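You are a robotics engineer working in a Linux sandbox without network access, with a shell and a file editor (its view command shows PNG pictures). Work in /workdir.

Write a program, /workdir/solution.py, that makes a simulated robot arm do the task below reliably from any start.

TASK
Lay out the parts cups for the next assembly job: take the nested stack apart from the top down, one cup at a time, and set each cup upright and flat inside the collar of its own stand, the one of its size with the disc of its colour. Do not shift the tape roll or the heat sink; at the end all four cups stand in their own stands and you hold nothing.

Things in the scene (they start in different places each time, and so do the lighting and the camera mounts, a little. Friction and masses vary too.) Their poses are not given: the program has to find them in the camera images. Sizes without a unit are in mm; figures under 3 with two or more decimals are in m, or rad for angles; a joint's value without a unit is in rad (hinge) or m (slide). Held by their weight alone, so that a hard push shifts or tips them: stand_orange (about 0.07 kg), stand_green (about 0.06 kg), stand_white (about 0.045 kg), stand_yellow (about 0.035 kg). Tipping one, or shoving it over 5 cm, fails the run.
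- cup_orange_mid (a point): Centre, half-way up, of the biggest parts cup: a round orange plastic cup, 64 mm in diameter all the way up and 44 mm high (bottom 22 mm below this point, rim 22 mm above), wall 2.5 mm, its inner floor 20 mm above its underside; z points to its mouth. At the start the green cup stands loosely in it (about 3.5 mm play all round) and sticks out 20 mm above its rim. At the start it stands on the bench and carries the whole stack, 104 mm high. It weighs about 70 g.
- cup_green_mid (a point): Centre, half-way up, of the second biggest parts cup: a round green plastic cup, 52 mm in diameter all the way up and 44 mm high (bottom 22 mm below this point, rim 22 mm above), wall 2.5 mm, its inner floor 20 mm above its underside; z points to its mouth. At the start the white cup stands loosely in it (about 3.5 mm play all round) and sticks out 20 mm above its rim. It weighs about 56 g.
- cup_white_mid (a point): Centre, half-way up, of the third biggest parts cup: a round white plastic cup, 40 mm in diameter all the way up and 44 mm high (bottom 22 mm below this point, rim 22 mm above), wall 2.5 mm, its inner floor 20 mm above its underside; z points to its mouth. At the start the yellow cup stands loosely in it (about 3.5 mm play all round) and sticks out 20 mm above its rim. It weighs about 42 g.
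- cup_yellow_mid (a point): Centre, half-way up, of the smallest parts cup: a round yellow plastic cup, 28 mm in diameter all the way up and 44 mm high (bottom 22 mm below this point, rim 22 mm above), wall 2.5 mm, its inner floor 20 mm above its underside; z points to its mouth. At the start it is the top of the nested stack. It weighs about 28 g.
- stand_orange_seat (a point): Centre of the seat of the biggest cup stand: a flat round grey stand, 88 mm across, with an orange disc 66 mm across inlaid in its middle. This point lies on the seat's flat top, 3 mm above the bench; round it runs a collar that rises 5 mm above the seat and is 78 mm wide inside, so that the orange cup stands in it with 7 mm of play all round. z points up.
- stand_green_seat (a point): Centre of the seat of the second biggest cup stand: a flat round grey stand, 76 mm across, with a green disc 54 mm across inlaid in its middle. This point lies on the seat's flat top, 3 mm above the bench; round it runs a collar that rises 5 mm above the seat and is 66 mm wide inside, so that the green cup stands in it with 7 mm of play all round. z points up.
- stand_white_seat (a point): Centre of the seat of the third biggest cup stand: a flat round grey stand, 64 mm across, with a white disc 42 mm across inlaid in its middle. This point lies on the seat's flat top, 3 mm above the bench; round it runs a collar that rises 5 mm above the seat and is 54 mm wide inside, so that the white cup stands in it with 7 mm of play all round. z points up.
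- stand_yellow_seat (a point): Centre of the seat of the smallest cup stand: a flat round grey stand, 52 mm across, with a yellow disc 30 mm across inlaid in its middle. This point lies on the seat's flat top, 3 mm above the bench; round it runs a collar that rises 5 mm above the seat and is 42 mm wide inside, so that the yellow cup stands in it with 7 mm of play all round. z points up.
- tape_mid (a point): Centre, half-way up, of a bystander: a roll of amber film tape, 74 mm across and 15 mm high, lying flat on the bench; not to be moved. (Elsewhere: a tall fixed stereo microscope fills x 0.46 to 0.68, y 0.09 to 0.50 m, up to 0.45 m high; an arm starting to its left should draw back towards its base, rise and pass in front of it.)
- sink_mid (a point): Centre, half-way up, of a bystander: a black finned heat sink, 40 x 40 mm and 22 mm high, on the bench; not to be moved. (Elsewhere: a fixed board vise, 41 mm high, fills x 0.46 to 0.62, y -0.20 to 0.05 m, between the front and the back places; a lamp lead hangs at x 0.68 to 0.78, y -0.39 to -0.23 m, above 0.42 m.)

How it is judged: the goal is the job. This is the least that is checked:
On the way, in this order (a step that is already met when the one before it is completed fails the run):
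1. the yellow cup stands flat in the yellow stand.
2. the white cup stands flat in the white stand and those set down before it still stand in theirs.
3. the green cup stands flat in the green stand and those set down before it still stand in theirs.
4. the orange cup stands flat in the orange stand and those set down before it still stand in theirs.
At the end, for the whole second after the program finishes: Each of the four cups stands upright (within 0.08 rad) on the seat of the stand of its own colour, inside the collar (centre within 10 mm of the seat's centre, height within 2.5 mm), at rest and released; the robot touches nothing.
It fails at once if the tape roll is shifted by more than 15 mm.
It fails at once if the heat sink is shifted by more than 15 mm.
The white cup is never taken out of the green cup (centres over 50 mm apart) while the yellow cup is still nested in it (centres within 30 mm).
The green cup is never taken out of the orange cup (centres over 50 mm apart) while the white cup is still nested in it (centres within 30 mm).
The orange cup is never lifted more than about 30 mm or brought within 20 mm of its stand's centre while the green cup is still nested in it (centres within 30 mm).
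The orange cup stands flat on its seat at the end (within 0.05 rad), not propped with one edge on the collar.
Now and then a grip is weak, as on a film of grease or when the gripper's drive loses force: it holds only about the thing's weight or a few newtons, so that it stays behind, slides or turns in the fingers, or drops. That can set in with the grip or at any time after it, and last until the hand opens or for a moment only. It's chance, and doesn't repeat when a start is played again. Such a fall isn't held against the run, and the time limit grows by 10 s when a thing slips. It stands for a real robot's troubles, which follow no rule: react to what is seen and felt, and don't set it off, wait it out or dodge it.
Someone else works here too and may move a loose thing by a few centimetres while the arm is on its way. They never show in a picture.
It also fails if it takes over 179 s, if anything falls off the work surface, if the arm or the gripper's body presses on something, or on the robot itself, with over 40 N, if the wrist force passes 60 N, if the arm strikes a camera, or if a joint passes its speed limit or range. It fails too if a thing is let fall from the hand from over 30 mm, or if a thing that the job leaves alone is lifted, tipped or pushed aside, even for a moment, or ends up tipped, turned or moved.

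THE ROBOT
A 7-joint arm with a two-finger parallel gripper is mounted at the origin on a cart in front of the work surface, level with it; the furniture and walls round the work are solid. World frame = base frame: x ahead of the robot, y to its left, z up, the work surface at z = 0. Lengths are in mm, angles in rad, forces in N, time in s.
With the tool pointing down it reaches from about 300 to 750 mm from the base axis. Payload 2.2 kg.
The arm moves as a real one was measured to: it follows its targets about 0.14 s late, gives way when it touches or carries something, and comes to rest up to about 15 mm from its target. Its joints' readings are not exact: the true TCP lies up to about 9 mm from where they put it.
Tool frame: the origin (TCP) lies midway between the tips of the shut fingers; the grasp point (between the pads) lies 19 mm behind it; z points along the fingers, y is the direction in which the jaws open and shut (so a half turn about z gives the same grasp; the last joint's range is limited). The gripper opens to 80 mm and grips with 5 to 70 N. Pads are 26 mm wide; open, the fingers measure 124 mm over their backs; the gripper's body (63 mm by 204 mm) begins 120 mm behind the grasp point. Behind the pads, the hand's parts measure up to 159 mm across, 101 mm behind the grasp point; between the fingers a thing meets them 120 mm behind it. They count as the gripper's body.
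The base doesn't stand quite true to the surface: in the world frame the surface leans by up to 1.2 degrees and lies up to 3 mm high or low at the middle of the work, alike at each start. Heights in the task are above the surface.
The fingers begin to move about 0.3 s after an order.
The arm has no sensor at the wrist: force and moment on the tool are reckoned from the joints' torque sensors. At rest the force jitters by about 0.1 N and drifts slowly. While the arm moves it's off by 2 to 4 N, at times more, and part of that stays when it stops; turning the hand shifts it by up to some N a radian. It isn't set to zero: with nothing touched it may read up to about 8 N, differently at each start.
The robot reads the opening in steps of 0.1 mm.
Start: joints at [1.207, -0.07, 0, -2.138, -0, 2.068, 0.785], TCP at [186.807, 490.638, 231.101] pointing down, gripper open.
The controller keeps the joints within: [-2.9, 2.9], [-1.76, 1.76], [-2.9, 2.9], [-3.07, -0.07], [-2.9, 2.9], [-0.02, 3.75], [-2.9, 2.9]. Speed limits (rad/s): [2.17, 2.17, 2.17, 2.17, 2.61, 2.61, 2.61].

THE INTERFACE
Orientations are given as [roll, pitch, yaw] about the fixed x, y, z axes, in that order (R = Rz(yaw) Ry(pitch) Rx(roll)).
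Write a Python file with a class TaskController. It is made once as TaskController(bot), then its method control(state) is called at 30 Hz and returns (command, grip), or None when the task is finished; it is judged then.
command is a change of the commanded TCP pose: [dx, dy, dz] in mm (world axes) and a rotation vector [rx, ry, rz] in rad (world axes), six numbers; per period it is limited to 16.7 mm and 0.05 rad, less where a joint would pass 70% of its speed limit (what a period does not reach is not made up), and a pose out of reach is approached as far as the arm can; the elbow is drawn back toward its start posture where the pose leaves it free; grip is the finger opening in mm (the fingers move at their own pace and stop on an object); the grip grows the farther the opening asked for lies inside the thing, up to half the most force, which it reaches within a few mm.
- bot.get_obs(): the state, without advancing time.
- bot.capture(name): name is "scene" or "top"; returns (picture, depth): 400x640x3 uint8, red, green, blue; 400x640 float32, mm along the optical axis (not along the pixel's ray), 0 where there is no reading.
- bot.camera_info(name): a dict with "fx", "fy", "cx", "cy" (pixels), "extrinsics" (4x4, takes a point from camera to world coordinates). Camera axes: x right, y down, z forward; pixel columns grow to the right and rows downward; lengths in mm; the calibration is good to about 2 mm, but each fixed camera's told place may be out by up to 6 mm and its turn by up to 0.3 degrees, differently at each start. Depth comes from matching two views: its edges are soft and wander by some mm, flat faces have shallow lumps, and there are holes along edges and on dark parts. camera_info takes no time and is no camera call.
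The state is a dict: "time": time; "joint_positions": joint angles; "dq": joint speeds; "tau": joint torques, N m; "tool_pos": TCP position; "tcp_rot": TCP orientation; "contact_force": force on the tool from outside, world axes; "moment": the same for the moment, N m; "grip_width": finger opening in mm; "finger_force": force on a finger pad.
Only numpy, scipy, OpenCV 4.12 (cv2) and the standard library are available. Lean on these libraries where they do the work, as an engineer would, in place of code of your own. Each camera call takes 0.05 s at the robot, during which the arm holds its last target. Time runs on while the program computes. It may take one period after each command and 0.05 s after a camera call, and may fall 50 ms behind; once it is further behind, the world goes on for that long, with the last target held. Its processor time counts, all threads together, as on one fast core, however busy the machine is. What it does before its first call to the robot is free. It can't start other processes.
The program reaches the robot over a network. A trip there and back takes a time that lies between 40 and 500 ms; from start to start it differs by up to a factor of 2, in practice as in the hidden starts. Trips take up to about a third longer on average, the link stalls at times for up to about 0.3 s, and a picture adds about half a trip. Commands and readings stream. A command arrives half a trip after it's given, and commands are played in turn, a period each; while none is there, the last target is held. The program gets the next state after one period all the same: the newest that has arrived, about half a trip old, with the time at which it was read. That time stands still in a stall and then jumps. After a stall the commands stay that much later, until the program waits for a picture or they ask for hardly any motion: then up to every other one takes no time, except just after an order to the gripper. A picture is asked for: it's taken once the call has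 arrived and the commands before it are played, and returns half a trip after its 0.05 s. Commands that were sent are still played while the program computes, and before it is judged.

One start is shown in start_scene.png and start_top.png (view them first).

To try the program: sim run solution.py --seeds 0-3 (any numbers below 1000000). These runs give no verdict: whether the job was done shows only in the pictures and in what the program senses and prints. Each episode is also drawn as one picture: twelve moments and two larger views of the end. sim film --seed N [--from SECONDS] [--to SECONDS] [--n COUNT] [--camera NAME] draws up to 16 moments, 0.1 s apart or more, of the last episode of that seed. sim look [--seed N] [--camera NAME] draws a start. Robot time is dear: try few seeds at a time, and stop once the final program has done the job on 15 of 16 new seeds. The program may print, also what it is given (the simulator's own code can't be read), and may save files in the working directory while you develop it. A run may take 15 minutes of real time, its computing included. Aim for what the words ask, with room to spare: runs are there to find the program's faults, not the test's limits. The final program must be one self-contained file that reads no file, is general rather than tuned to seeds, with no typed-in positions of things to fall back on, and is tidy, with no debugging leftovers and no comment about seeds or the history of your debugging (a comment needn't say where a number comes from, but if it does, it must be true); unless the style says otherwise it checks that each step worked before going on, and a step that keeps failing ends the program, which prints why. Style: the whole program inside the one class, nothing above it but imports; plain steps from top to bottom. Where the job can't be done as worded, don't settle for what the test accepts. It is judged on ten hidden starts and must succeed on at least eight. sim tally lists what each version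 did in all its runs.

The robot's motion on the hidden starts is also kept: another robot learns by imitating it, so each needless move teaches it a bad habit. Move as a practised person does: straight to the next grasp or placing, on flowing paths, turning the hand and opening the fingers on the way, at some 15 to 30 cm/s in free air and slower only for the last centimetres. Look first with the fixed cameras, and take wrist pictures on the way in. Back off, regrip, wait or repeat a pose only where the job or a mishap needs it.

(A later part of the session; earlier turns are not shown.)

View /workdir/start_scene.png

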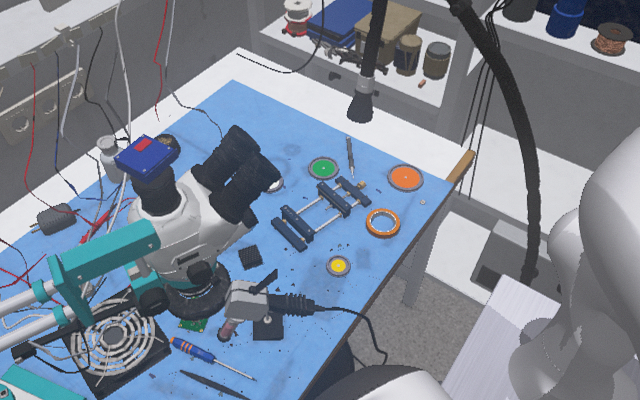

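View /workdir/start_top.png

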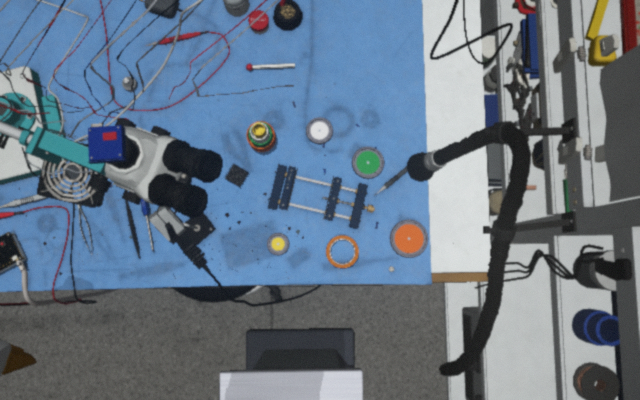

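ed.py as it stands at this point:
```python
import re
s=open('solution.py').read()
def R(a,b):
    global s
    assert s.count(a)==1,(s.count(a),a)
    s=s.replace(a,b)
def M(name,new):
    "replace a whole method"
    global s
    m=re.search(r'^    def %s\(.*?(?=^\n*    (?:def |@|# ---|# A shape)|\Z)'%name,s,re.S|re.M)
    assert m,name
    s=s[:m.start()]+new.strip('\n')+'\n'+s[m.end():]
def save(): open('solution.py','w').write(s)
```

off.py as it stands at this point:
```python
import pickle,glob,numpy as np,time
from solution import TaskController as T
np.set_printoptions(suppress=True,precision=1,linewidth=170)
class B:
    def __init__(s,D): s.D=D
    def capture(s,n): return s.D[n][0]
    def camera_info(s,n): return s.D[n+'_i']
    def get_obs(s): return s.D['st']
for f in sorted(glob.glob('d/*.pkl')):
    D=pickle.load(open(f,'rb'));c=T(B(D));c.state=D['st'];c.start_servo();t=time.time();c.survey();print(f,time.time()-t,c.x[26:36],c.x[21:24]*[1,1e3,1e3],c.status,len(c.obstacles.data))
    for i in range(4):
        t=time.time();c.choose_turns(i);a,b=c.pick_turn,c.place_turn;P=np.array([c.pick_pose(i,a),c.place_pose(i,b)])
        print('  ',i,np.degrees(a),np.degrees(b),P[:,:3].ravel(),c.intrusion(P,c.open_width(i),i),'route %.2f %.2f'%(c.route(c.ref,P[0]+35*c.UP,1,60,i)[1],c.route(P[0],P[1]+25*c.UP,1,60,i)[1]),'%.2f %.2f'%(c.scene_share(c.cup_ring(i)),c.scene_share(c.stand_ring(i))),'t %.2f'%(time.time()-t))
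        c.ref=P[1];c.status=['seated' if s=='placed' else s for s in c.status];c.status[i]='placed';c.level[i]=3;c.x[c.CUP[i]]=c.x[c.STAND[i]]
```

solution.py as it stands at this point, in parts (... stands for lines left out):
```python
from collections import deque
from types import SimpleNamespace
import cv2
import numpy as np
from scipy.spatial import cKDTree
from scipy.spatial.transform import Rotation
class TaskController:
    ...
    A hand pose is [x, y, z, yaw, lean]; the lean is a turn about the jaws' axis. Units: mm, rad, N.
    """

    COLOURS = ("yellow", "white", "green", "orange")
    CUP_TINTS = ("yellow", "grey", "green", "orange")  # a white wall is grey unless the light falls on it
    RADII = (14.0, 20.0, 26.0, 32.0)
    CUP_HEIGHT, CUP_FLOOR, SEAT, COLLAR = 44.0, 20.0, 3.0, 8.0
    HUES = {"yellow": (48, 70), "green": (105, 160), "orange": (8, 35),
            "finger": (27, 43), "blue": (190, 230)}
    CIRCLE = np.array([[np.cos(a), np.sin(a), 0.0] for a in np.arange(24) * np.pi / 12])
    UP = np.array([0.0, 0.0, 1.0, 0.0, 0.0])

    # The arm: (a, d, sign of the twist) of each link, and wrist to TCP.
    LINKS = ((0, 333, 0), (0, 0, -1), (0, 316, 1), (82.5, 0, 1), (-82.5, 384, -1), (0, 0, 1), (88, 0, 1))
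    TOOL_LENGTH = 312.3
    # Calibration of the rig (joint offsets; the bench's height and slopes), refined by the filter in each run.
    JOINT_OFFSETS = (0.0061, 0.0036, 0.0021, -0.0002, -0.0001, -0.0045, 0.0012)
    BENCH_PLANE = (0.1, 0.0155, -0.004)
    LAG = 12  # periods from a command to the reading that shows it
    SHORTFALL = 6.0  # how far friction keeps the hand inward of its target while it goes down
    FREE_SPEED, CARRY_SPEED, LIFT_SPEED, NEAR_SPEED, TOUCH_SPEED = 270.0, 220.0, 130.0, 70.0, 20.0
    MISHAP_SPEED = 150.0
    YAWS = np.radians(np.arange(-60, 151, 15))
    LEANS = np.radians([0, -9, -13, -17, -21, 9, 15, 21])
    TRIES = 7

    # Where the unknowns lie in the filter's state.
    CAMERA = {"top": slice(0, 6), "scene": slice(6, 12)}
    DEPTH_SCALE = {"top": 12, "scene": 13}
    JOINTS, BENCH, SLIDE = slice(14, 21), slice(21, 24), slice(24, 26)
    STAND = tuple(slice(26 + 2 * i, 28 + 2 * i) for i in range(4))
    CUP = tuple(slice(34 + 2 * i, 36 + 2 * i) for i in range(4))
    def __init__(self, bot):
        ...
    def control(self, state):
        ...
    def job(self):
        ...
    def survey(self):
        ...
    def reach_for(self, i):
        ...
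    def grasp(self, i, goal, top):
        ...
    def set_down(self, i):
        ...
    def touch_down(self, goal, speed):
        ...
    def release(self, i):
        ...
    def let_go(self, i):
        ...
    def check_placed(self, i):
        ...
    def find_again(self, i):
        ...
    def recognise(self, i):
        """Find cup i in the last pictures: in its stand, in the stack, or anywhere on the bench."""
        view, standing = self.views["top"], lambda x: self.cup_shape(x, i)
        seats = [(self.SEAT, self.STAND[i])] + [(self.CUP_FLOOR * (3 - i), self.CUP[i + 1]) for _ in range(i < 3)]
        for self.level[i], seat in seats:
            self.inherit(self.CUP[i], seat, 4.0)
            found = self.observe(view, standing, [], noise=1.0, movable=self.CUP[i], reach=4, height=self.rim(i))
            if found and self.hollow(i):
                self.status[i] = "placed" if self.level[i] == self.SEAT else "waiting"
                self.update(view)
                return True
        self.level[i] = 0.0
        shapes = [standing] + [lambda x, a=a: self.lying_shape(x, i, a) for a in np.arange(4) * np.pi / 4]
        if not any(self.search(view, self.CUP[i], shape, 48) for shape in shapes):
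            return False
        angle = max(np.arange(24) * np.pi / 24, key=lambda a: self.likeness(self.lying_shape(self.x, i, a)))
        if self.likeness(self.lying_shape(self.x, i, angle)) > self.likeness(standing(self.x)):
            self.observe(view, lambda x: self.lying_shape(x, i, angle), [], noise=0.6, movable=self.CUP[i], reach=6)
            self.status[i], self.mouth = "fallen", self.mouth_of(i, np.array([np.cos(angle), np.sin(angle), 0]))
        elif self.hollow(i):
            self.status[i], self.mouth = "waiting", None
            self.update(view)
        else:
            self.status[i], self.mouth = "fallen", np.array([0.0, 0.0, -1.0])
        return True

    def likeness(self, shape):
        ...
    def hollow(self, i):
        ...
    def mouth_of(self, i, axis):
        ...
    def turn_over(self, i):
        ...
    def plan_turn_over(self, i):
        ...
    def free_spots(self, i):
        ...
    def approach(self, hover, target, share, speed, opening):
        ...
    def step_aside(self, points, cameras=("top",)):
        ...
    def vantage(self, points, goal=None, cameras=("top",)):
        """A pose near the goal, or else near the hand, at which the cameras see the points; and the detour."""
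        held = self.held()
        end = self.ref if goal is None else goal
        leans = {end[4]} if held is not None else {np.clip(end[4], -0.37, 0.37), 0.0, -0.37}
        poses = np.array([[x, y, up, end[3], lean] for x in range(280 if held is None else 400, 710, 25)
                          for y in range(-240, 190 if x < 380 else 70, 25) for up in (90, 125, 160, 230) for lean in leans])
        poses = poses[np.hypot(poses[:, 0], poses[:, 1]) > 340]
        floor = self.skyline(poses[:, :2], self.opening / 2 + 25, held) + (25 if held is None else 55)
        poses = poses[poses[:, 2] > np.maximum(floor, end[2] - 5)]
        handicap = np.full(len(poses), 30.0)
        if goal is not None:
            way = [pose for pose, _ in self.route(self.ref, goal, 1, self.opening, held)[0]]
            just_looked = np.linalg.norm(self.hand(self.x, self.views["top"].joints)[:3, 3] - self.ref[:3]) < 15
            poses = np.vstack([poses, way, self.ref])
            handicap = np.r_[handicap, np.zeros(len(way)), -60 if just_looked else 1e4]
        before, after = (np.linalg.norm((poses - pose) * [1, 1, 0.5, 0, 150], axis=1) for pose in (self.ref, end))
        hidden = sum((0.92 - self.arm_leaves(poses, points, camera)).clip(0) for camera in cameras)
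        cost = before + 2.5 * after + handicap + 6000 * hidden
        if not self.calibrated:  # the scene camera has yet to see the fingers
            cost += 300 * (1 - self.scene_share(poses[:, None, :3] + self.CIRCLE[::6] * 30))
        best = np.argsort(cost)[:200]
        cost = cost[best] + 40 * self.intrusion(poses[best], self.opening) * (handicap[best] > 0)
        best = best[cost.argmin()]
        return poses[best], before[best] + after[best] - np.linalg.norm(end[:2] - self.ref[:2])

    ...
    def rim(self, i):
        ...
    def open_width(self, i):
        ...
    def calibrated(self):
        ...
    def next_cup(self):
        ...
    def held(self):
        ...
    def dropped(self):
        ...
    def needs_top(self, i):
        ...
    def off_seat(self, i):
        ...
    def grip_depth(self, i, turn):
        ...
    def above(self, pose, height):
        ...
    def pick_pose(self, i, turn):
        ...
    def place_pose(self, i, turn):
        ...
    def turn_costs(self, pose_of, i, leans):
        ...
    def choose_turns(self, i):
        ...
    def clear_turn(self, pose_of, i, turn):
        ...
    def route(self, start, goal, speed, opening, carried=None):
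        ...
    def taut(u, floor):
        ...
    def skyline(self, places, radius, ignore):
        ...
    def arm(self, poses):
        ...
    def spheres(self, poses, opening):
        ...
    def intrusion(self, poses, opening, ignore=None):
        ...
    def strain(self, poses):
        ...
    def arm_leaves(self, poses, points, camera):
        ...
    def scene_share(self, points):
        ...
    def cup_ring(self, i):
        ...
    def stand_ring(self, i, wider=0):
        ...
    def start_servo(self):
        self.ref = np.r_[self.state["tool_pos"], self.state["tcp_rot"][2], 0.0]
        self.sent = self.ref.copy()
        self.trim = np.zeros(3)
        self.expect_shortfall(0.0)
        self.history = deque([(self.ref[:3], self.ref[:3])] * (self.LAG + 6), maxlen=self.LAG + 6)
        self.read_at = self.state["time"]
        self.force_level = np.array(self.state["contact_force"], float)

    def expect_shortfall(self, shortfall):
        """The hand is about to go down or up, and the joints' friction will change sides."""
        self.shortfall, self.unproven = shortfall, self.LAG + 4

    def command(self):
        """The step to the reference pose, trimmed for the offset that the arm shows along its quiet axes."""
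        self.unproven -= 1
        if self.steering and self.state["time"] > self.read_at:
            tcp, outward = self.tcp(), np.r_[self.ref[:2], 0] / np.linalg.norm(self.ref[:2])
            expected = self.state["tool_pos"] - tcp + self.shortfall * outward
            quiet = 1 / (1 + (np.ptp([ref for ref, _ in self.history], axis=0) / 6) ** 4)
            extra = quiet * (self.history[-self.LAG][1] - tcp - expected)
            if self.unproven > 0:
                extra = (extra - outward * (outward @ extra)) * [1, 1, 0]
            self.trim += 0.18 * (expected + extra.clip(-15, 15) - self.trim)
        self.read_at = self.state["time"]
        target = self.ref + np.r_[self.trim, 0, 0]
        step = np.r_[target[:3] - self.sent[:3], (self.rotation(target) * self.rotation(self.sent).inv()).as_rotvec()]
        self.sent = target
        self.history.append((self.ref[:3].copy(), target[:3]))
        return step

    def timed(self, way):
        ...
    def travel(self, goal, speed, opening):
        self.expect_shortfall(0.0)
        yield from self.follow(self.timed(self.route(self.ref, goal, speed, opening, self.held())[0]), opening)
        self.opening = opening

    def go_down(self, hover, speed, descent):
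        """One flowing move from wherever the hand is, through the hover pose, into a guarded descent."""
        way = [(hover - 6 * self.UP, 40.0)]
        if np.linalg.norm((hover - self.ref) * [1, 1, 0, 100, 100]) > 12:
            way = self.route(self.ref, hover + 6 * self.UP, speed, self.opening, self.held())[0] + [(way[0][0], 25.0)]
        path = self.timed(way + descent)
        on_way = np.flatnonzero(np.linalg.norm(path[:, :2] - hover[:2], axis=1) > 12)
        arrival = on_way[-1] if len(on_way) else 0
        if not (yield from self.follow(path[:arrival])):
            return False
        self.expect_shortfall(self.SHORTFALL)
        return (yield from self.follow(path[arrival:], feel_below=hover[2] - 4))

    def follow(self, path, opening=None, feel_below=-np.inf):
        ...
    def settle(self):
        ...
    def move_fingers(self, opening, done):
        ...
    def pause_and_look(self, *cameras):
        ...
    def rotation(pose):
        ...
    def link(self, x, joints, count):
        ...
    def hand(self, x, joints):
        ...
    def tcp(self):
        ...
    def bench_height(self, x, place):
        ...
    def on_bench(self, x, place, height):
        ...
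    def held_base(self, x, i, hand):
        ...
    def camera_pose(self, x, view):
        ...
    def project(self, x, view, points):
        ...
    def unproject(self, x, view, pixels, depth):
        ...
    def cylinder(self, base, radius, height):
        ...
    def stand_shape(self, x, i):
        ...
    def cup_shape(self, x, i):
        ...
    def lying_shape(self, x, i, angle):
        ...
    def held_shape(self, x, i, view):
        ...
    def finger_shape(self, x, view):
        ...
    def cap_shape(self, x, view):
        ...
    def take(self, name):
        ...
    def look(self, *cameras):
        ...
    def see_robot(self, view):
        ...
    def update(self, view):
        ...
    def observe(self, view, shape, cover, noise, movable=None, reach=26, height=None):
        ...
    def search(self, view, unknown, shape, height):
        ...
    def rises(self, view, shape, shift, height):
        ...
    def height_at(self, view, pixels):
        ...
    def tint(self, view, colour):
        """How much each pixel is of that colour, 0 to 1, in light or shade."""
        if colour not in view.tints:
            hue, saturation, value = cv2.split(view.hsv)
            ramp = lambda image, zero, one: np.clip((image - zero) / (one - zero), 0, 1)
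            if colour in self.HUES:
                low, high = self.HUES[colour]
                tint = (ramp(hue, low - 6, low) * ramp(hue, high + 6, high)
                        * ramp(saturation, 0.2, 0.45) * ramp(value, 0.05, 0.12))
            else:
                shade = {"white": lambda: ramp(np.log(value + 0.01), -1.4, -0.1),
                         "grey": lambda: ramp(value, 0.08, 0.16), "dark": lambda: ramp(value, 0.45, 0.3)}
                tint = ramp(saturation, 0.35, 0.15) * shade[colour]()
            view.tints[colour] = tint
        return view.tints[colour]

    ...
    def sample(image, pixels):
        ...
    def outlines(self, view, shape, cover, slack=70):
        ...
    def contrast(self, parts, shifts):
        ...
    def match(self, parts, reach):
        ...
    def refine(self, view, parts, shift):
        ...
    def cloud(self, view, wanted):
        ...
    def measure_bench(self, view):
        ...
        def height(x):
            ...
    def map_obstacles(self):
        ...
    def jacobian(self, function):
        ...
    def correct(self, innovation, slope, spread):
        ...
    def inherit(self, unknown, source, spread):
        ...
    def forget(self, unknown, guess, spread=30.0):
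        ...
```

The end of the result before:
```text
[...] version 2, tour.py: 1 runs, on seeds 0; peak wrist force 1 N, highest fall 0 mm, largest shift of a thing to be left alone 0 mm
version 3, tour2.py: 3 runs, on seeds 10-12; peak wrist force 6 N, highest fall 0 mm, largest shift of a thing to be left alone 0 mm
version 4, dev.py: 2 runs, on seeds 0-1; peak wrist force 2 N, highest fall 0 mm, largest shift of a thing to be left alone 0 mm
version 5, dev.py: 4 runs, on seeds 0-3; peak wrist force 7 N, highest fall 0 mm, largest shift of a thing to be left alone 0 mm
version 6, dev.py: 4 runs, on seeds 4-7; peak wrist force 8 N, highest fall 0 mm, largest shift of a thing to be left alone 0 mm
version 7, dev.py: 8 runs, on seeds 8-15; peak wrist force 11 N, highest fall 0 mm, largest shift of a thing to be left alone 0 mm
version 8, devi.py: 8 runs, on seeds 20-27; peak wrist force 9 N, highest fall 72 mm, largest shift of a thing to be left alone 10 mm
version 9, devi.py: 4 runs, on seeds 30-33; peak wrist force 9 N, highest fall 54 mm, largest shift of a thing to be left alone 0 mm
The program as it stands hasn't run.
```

```bash
cd /workdir && cp solution.py old/sol_v9.py && cat > e8.py <<'EOF'
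from ed import *
import ed
R('''    HUES = {"yellow": (48, 70), "green": (105, 160), "orange": (8, 35),
            "finger": (27, 43), "blue": (190, 230)}''','''    HUES = {"yellow": (45, 72), "green": (100, 168), "orange": (7, 38), "finger": (18, 44), "blue": (186, 230)}''')
R("ramp(saturation, 0.2, 0.45)","ramp(saturation, 0.17, 0.38)")
R('''    SHORTFALL = 6.0  # how far friction keeps the hand inward of its target while it goes down
''','')
R('''    def expect_shortfall(self, shortfall):
        """The hand is about to go down or up, and the joints' friction will change sides."""
        self.shortfall, self.unproven = shortfall, self.LAG + 4
''','''    def expect_descent(self, descending):
        """The hand is about to go down or up, and the joints' friction will change sides."""
        self.descending, self.unproven = descending, self.LAG + 4
''')
ed.s=ed.s.replace("self.expect_shortfall(0.0)","self.expect_descent(False)").replace("self.expect_shortfall(self.SHORTFALL)","self.expect_descent(True)")
R('''            tcp, outward = self.tcp(), np.r_[self.ref[:2], 0] / np.linalg.norm(self.ref[:2])
            expected = self.state["tool_pos"] - tcp + self.shortfall * outward
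''','''            tcp, reach = self.tcp(), np.linalg.norm(self.ref[:2])
            outward = np.r_[self.ref[:2], 0] / reach
            expected = self.state["tool_pos"] - tcp
            if self.descending:  # on its way down the hand stays inward of its target, and sags when far out
                expected += 6 * outward + [0, 0, 0.012 * (reach - 550) + 0.025 * (self.ref[2] - 20)]
''')
R('''        poses = np.array([[x, y, up, end[3], lean] for x in range(280 if held is None else 400, 710, 25)
                          for y in range(-240, 190 if x < 380 else 70, 25) for up in (90, 125, 160, 230) for lean in leans])
''','''        heights = (90, 125, 160, 230) if goal is None else (90, 125, 160)
        poses = np.array([[x, y, z, end[3], lean] for x in range(280 if held is None else 400, 710, 25)
                          for y in range(-240, 190 if x < 380 else 70, 25) for z in heights for lean in leans])
''')
R("* [1, 1, 0.5, 0, 150]","* [1, 1, 0.8, 0, 150]")
R('''        seats = [(self.SEAT, self.STAND[i])] + [(self.CUP_FLOOR * (3 - i), self.CUP[i + 1]) for _ in range(i < 3)]
        for self.level[i], seat in seats:
            self.inherit''','''        seats = [(self.SEAT, self.STAND[i])]
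        if i < 3:
            seats.append((self.CUP_FLOOR * (3 - i), self.CUP[i + 1]))
        for level, seat in seats:
            self.level[i] = level
            self.inherit''')
save()
EOF
python e8.py && python off.py > /tmp/a.txt; cat /tmp/a.txt
```

```text
d/p0_880.pkl 0.5412240028381348 [ 680.7   60.6  442.5 -258.   691.5  -77.1  440.1   36.7  611.4 -170.8] [ 0.1 15.  -3.2] ['waiting', 'waiting', 'waiting', 'waiting'] 12930
   0 [ 60. -17.] [120. -17.] [ 611.4 -170.8   93.1  680.7   60.6   36.4] [0. 0.] route 0.00 0.00 1.00 0.00 t 0.05
   1 [120.   0.] [120.   0.] [ 611.4 -170.8   69.3  442.5 -258.    30. ] [0. 0.] route 0.00 0.00 1.00 1.00 t 0.04
   2 [120.   0.] [120.   0.] [ 611.4 -170.8   49.3  691.5  -77.1   33.2] [0. 0.] route 0.00 0.00 1.00 0.50 t 0.04
   3 [120.   0.] [120.   0.] [ 611.4 -170.8   18.3  440.1   36.7   18. ] [0. 0.] route 0.00 0.00 1.00 1.00 t 0.06
d/p1_881.pkl 0.41004180908203125 [ 614.6 -181.3  446.7 -259.9  434.2   19.7  696.3  -81.6  676.9   55.9] [ 0.2 15.4 -4.5] ['waiting', 'waiting', 'waiting', 'waiting'] 12420
   0 [105. -13.] [ 90. -13.] [ 676.9   55.9   92.4  614.6 -181.3   35.5] [0.  1.1] route 0.00 0.18 0.00 1.00 t 0.07
   1 [135. -13.] [150. -13.] [ 676.9   55.9   72.4  446.7 -259.9   33.3] [0. 0.] route 0.39 0.00 0.00 1.00 t 0.09
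   2 [135. -17.] [135. -17.] [676.9  55.9  53.3 434.2  19.7  32.7] [0. 0.] route 0.00 0.00 0.00 1.00 t 0.04
   3 [120. -17.] [135. -17.] [676.9  55.9  22.3 696.3 -81.6  26.2] [0.3 0. ] route 0.00 0.00 0.17 0.50 t 0.04
d/p2_879.pkl 0.3385622501373291 [ 461.3 -255.5  690.   -69.7  615.8 -176.5  688.6   63.4  436.9   24.5] [-0.1 15.4 -3.5] ['waiting', 'waiting', 'waiting', 'waiting'] 12956
   0 [120.   0.] [120.   0.] [ 436.9   24.5   85.7  461.3 -255.5   30. ] [0. 0.] route 0.00 0.00 1.00 1.00 t 0.04
   1 [120.   0.] [120.   0.] [436.9  24.5  65.7 690.  -69.7  32.9] [0. 0.] route 0.00 0.00 1.00 0.50 t 0.04
   2 [120.   0.] [120.   0.] [ 436.9   24.5   45.7  615.8 -176.5   32.1] [0. 0.] route 0.00 0.00 1.00 1.00 t 0.04
   3 [120. -17.] [135. -17.] [436.9  24.5  18.5 688.6  63.4  25.2] [0. 0.] route 0.00 0.00 1.00 0.25 t 0.04
d/p3_877.pkl 0.3952357769012451 [ 689.1   63.1  441.4   21.7  691.5  -68.2  619.1 -189.2  457.4 -260.8] [ 0.1 14.5 -3.8] ['waiting', 'waiting', 'waiting', 'waiting'] 12490
   0 [75. 21.] [-60.  21.] [ 457.4 -260.8   92.1  689.1   63.1   37.2] [0. 1.] route 0.00 0.00 1.00 0.00 t 0.05
   1 [-60.   0.] [-60.   0.] [ 457.4 -260.8   67.4  441.4   21.7   29.1] [0. 0.] route 0.00 0.00 1.00 1.00 t 0.05
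   2 [-60.   0.] [-60.   0.] [ 457.4 -260.8   47.4  691.5  -68.2   33.1] [0. 0.] route 0.00 0.00 1.00 0.58 t 0.04
   3 [-60.   0.] [-60.   0.] [ 457.4 -260.8   16.4  619.1 -189.2   21.5] [0.  4.9] route 0.00 0.00 1.00 1.00 t 0.05
d/p4_916.pkl 0.3137216567993164 [ 444.1   26.1  694.   -74.   610.3 -176.   683.2   54.9  455.  -251. ] [-0.1 15.  -4.1] ['waiting', 'waiting', 'waiting', 'waiting'] 13036
   0 [105.   0.] [105.   0.] [ 455.  -251.    87.1  444.1   26.1   28.8] [0. 0.] route 0.00 0.00 1.00 1.00 t 0.04
   1 [105.   0.] [120.   0.] [ 455.  -251.    67.1  694.   -74.    33. ] [0. 0.] route 0.00 0.00 1.00 0.17 t 0.04
   2 [120.   0.] [120.   0.] [ 455.  -251.    47.1  610.3 -176.    32.1] [0. 0.] route 0.00 0.00 1.00 1.00 t 0.04
   3 [90. 21.] [-45.  21.] [ 455.  -251.    20.8  683.2   54.9   25.9] [0. 0.] route 0.00 0.00 1.00 0.00 t 0.04
d/p5_919.pkl 0.3795771598815918 [ 616.4 -173.9  447.6   30.   680.3   54.7  450.6 -261.7  685.3  -62.8] [-0.1 14.5 -4.6] ['waiting', 'waiting', 'waiting', 'waiting'] 12987
   0 [120.   0.] [120.   0.] [ 685.3  -62.8   89.7  616.4 -173.9   32.2] [0. 0.] route 0.00 0.00 0.50 1.00 t 0.04
   1 [120.   0.] [120.   0.] [685.3 -62.8  69.7 447.6  30.   28.8] [0. 0.] route 0.00 0.00 0.33 1.00 t 0.04
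   2 [120. -17.] [120. -17.] [685.3 -62.8  53.5 680.3  54.7  35.8] [0. 0.] route 0.00 0.00 0.17 0.08 t 0.04
   3 [120.   0.] [120.   0.] [ 685.3  -62.8   18.7  450.6 -261.7   19.2] [0. 0.] route 0.00 0.00 0.17 1.00 t 0.04
```

```bash
cd /workdir && cat > t2.py <<'EOF'
import pickle,glob,numpy as np
from solution import TaskController as T
np.set_printoptions(suppress=True,precision=0,linewidth=200)
class B:
    def __init__(s,D): s.D=D
    def capture(s,n): return s.D[n][0]
    def camera_info(s,n): return s.D[n+'_i']
    def get_obs(s): return s.D['st']
for f,i in (('d/p3_877.pkl',0),('d/p4_916.pkl',3)):
    D=pickle.load(open(f,'rb'));c=T(B(D));c.state=D['st'];c.start_servo();c.survey()
    ys=np.arange(-60,151,10);print('   ',ys)
    for nm,po in(('pick',c.pick_pose),('place',c.place_pose)):
        print(nm)
        for l in (-21,-17,-13,-9,0,9,13,17,21):
            P=np.array([po(i,(np.radians(y),np.radians(l))) for y in ys])
            print('%3d'%l,np.maximum(*(c.intrusion(P+u*c.UP,c.open_width(i),i) for u in(0,40))).round().astype(int))
    for y,l in((120,-13),(90,-13),(60,-13)):
        P=c.pick_pose(i,(np.radians(y),np.radians(l)))[None];ce,r,m=c.spheres(P,c.open_width(i));d,k=c.obstacles.query(ce[0]);j=(r+m-d).argmax();print(y,l,j,(r+m-d)[j],c.obstacles.data[k[j]],c.strain(P))
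EOF
python t2.py
```

```text
    [-60 -50 -40 -30 -20 -10   0  10  20  30  40  50  60  70  80  90 100 110 120 130 140 150]
pick
-21 [ 7 13 17 18 17 15 14 11  4 22 37 52 59 64 59 60 56 63 61 48 36 38]
-17 [ 1  7 10 12 11  7  8  5  0 14 27 39 51 61 63 62 60 52 42 33 19 15]
-13 [ 0  0  0  1  0  3  4  2  4 15 26 37 46 50 46 46 44 37 26 15  4  0]
 -9 [ 0  0  0  0  0  1  1  0  5 13 20 26 30 31 30 26 21 17 11  4  0  0]
  0 [0 0 0 0 0 0 0 0 0 0 0 0 3 2 3 0 0 0 0 0 0 0]
  9 [11  4  0  0  0  0  0  0  0  5 11 10  4  1  0  0  0  0  0  0  0  0]
 13 [26 15  4  0  0  0  0  0  8 16 16 11  5  0  0  0  0  0  0  0  0  1]
 17 [42 33 19 15  9  0  0  9 20 25 19 11  4  0  0  0  0  0  1  7 10 12]
 21 [61 48 36 38 27 12  7 21 32 31 22 11  1  0  0  0  0  0  7 13 17 18]
place
-21 [70 64 62 61 64 52 58 68 64 66 56 50 33 15  0  0  0  0  1  3  1  8]
-17 [68 62 63 57 62 63 68 65 69 62 59 60 45 30 15  4  1  0  0  0  0  5]
-13 [64 67 68 66 61 64 62 65 70 65 63 66 54 41 29 20 18 17 16 16 16 16]
 -9 [70 70 70 68 67 65 63 67 69 70 68 61 55 47 38 34 33 33 34 34 35 35]
  0 [55 55 55 55 55 55 55 55 55 55 55 55 55 55 55 55 55 55 55 55 55 55]
  9 [34 34 35 35 35 34 34 36 37 39 41 44 54 63 71 63 62 69 70 70 70 68]
 13 [16 16 16 16 17 19 20 23 26 29 32 39 52 65 68 62 66 68 64 67 68 66]
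 17 [ 0  0  0  5 16 26 33 36 36 31 25 34 51 66 63 66 67 66 68 62 63 57]
 21 [ 1  3  1  8 38 77 98 99 87 57 37 32 46 66 64 66 66 71 70 64 62 61]
120 -13 26 26.112781005662924 [ 483. -367.  434.] [0.]
90 -13 26 45.75643538955791 [ 461. -360.  429.] [0.]
60 -13 26 38.971995519354344 [ 430. -335.  407.] [0.]
    [-60 -50 -40 -30 -20 -10   0  10  20  30  40  50  60  70  80  90 100 110 120 130 140 150]
pick
-21 [15 18 19 20 20 18 16 11  3 23 43 59 63 63 51 47 36 38 38 27 40 45]
-17 [14 18 20 21 20 19 15 10  3 15 30 40 48 60 58 54 44 31 27 14 19 21]
-13 [11 14 16 17 17 15 12  7  1  4 18 31 44 52 52 41 32 23 15  2  0  0]
 -9 [ 4  7  8  9  9  7  5  1  0  5 14 23 29 32 31 27 19 12  3  0  0  0]
  0 [ 0  0  0  0  0  0  0  0  0  0  0  7 12 10 12  7  1  0  0  0  0  0]
  9 [ 3  0  0  0  0  0  0  0  0 10 17 18 13  9  3  0  0  1  4  7  8  9]
 13 [15  2  0  0  0  0  0  0 11 21 24 19 14  7  0  0  0  6 11 14 16 17]
 17 [27 14 19 21 16  9  2 10 24 31 28 23 12  5  0  0  1  9 14 18 20 21]
 21 [38 27 40 45 33 24 14 22 36 38 32 23 13  0  0  0  0  9 15 18 19 40]
place
-21 [68 57 58 51 59 46 52 66 59 63 55 39 21  5  0  0  0  0  0  0  1 19]
-17 [64 65 55 56 56 57 60 58 57 62 61 47 33 19  6  2  0  0  0  0  0  8]
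-13 [69 66 67 61 64 62 56 62 67 66 61 52 41 30 22 19 17 16 16 16 17 18]
 -9 [67 69 68 63 63 65 64 65 66 69 67 58 50 42 34 34 34 34 35 35 36 38]
  0 [56 56 56 56 56 56 56 56 56 56 56 56 56 56 56 56 56 56 56 56 56 56]
  9 [35 35 36 38 41 42 43 45 47 48 50 49 56 65 68 64 70 68 67 69 68 63]
 13 [16 16 17 18 21 24 27 30 34 38 41 42 53 66 63 63 69 70 69 66 67 61]
 17 [ 0  0  0  8 15 26 35 42 41 38 33 38 53 61 57 64 65 62 64 65 55 56]
 21 [ 0  0  1 19 40 49 70 74 65 47 33 42 53 69 61 65 66 65 68 57 58 51]
120 -13 15 14.65262999180117 [ 574. -284.  203.] [0.]
90 -13 14 19.381772570172416 [ 566. -295.  170.] [0.]
60 -13 26 27.407544147055177 [ 409. -356.  373.] [0.]
```

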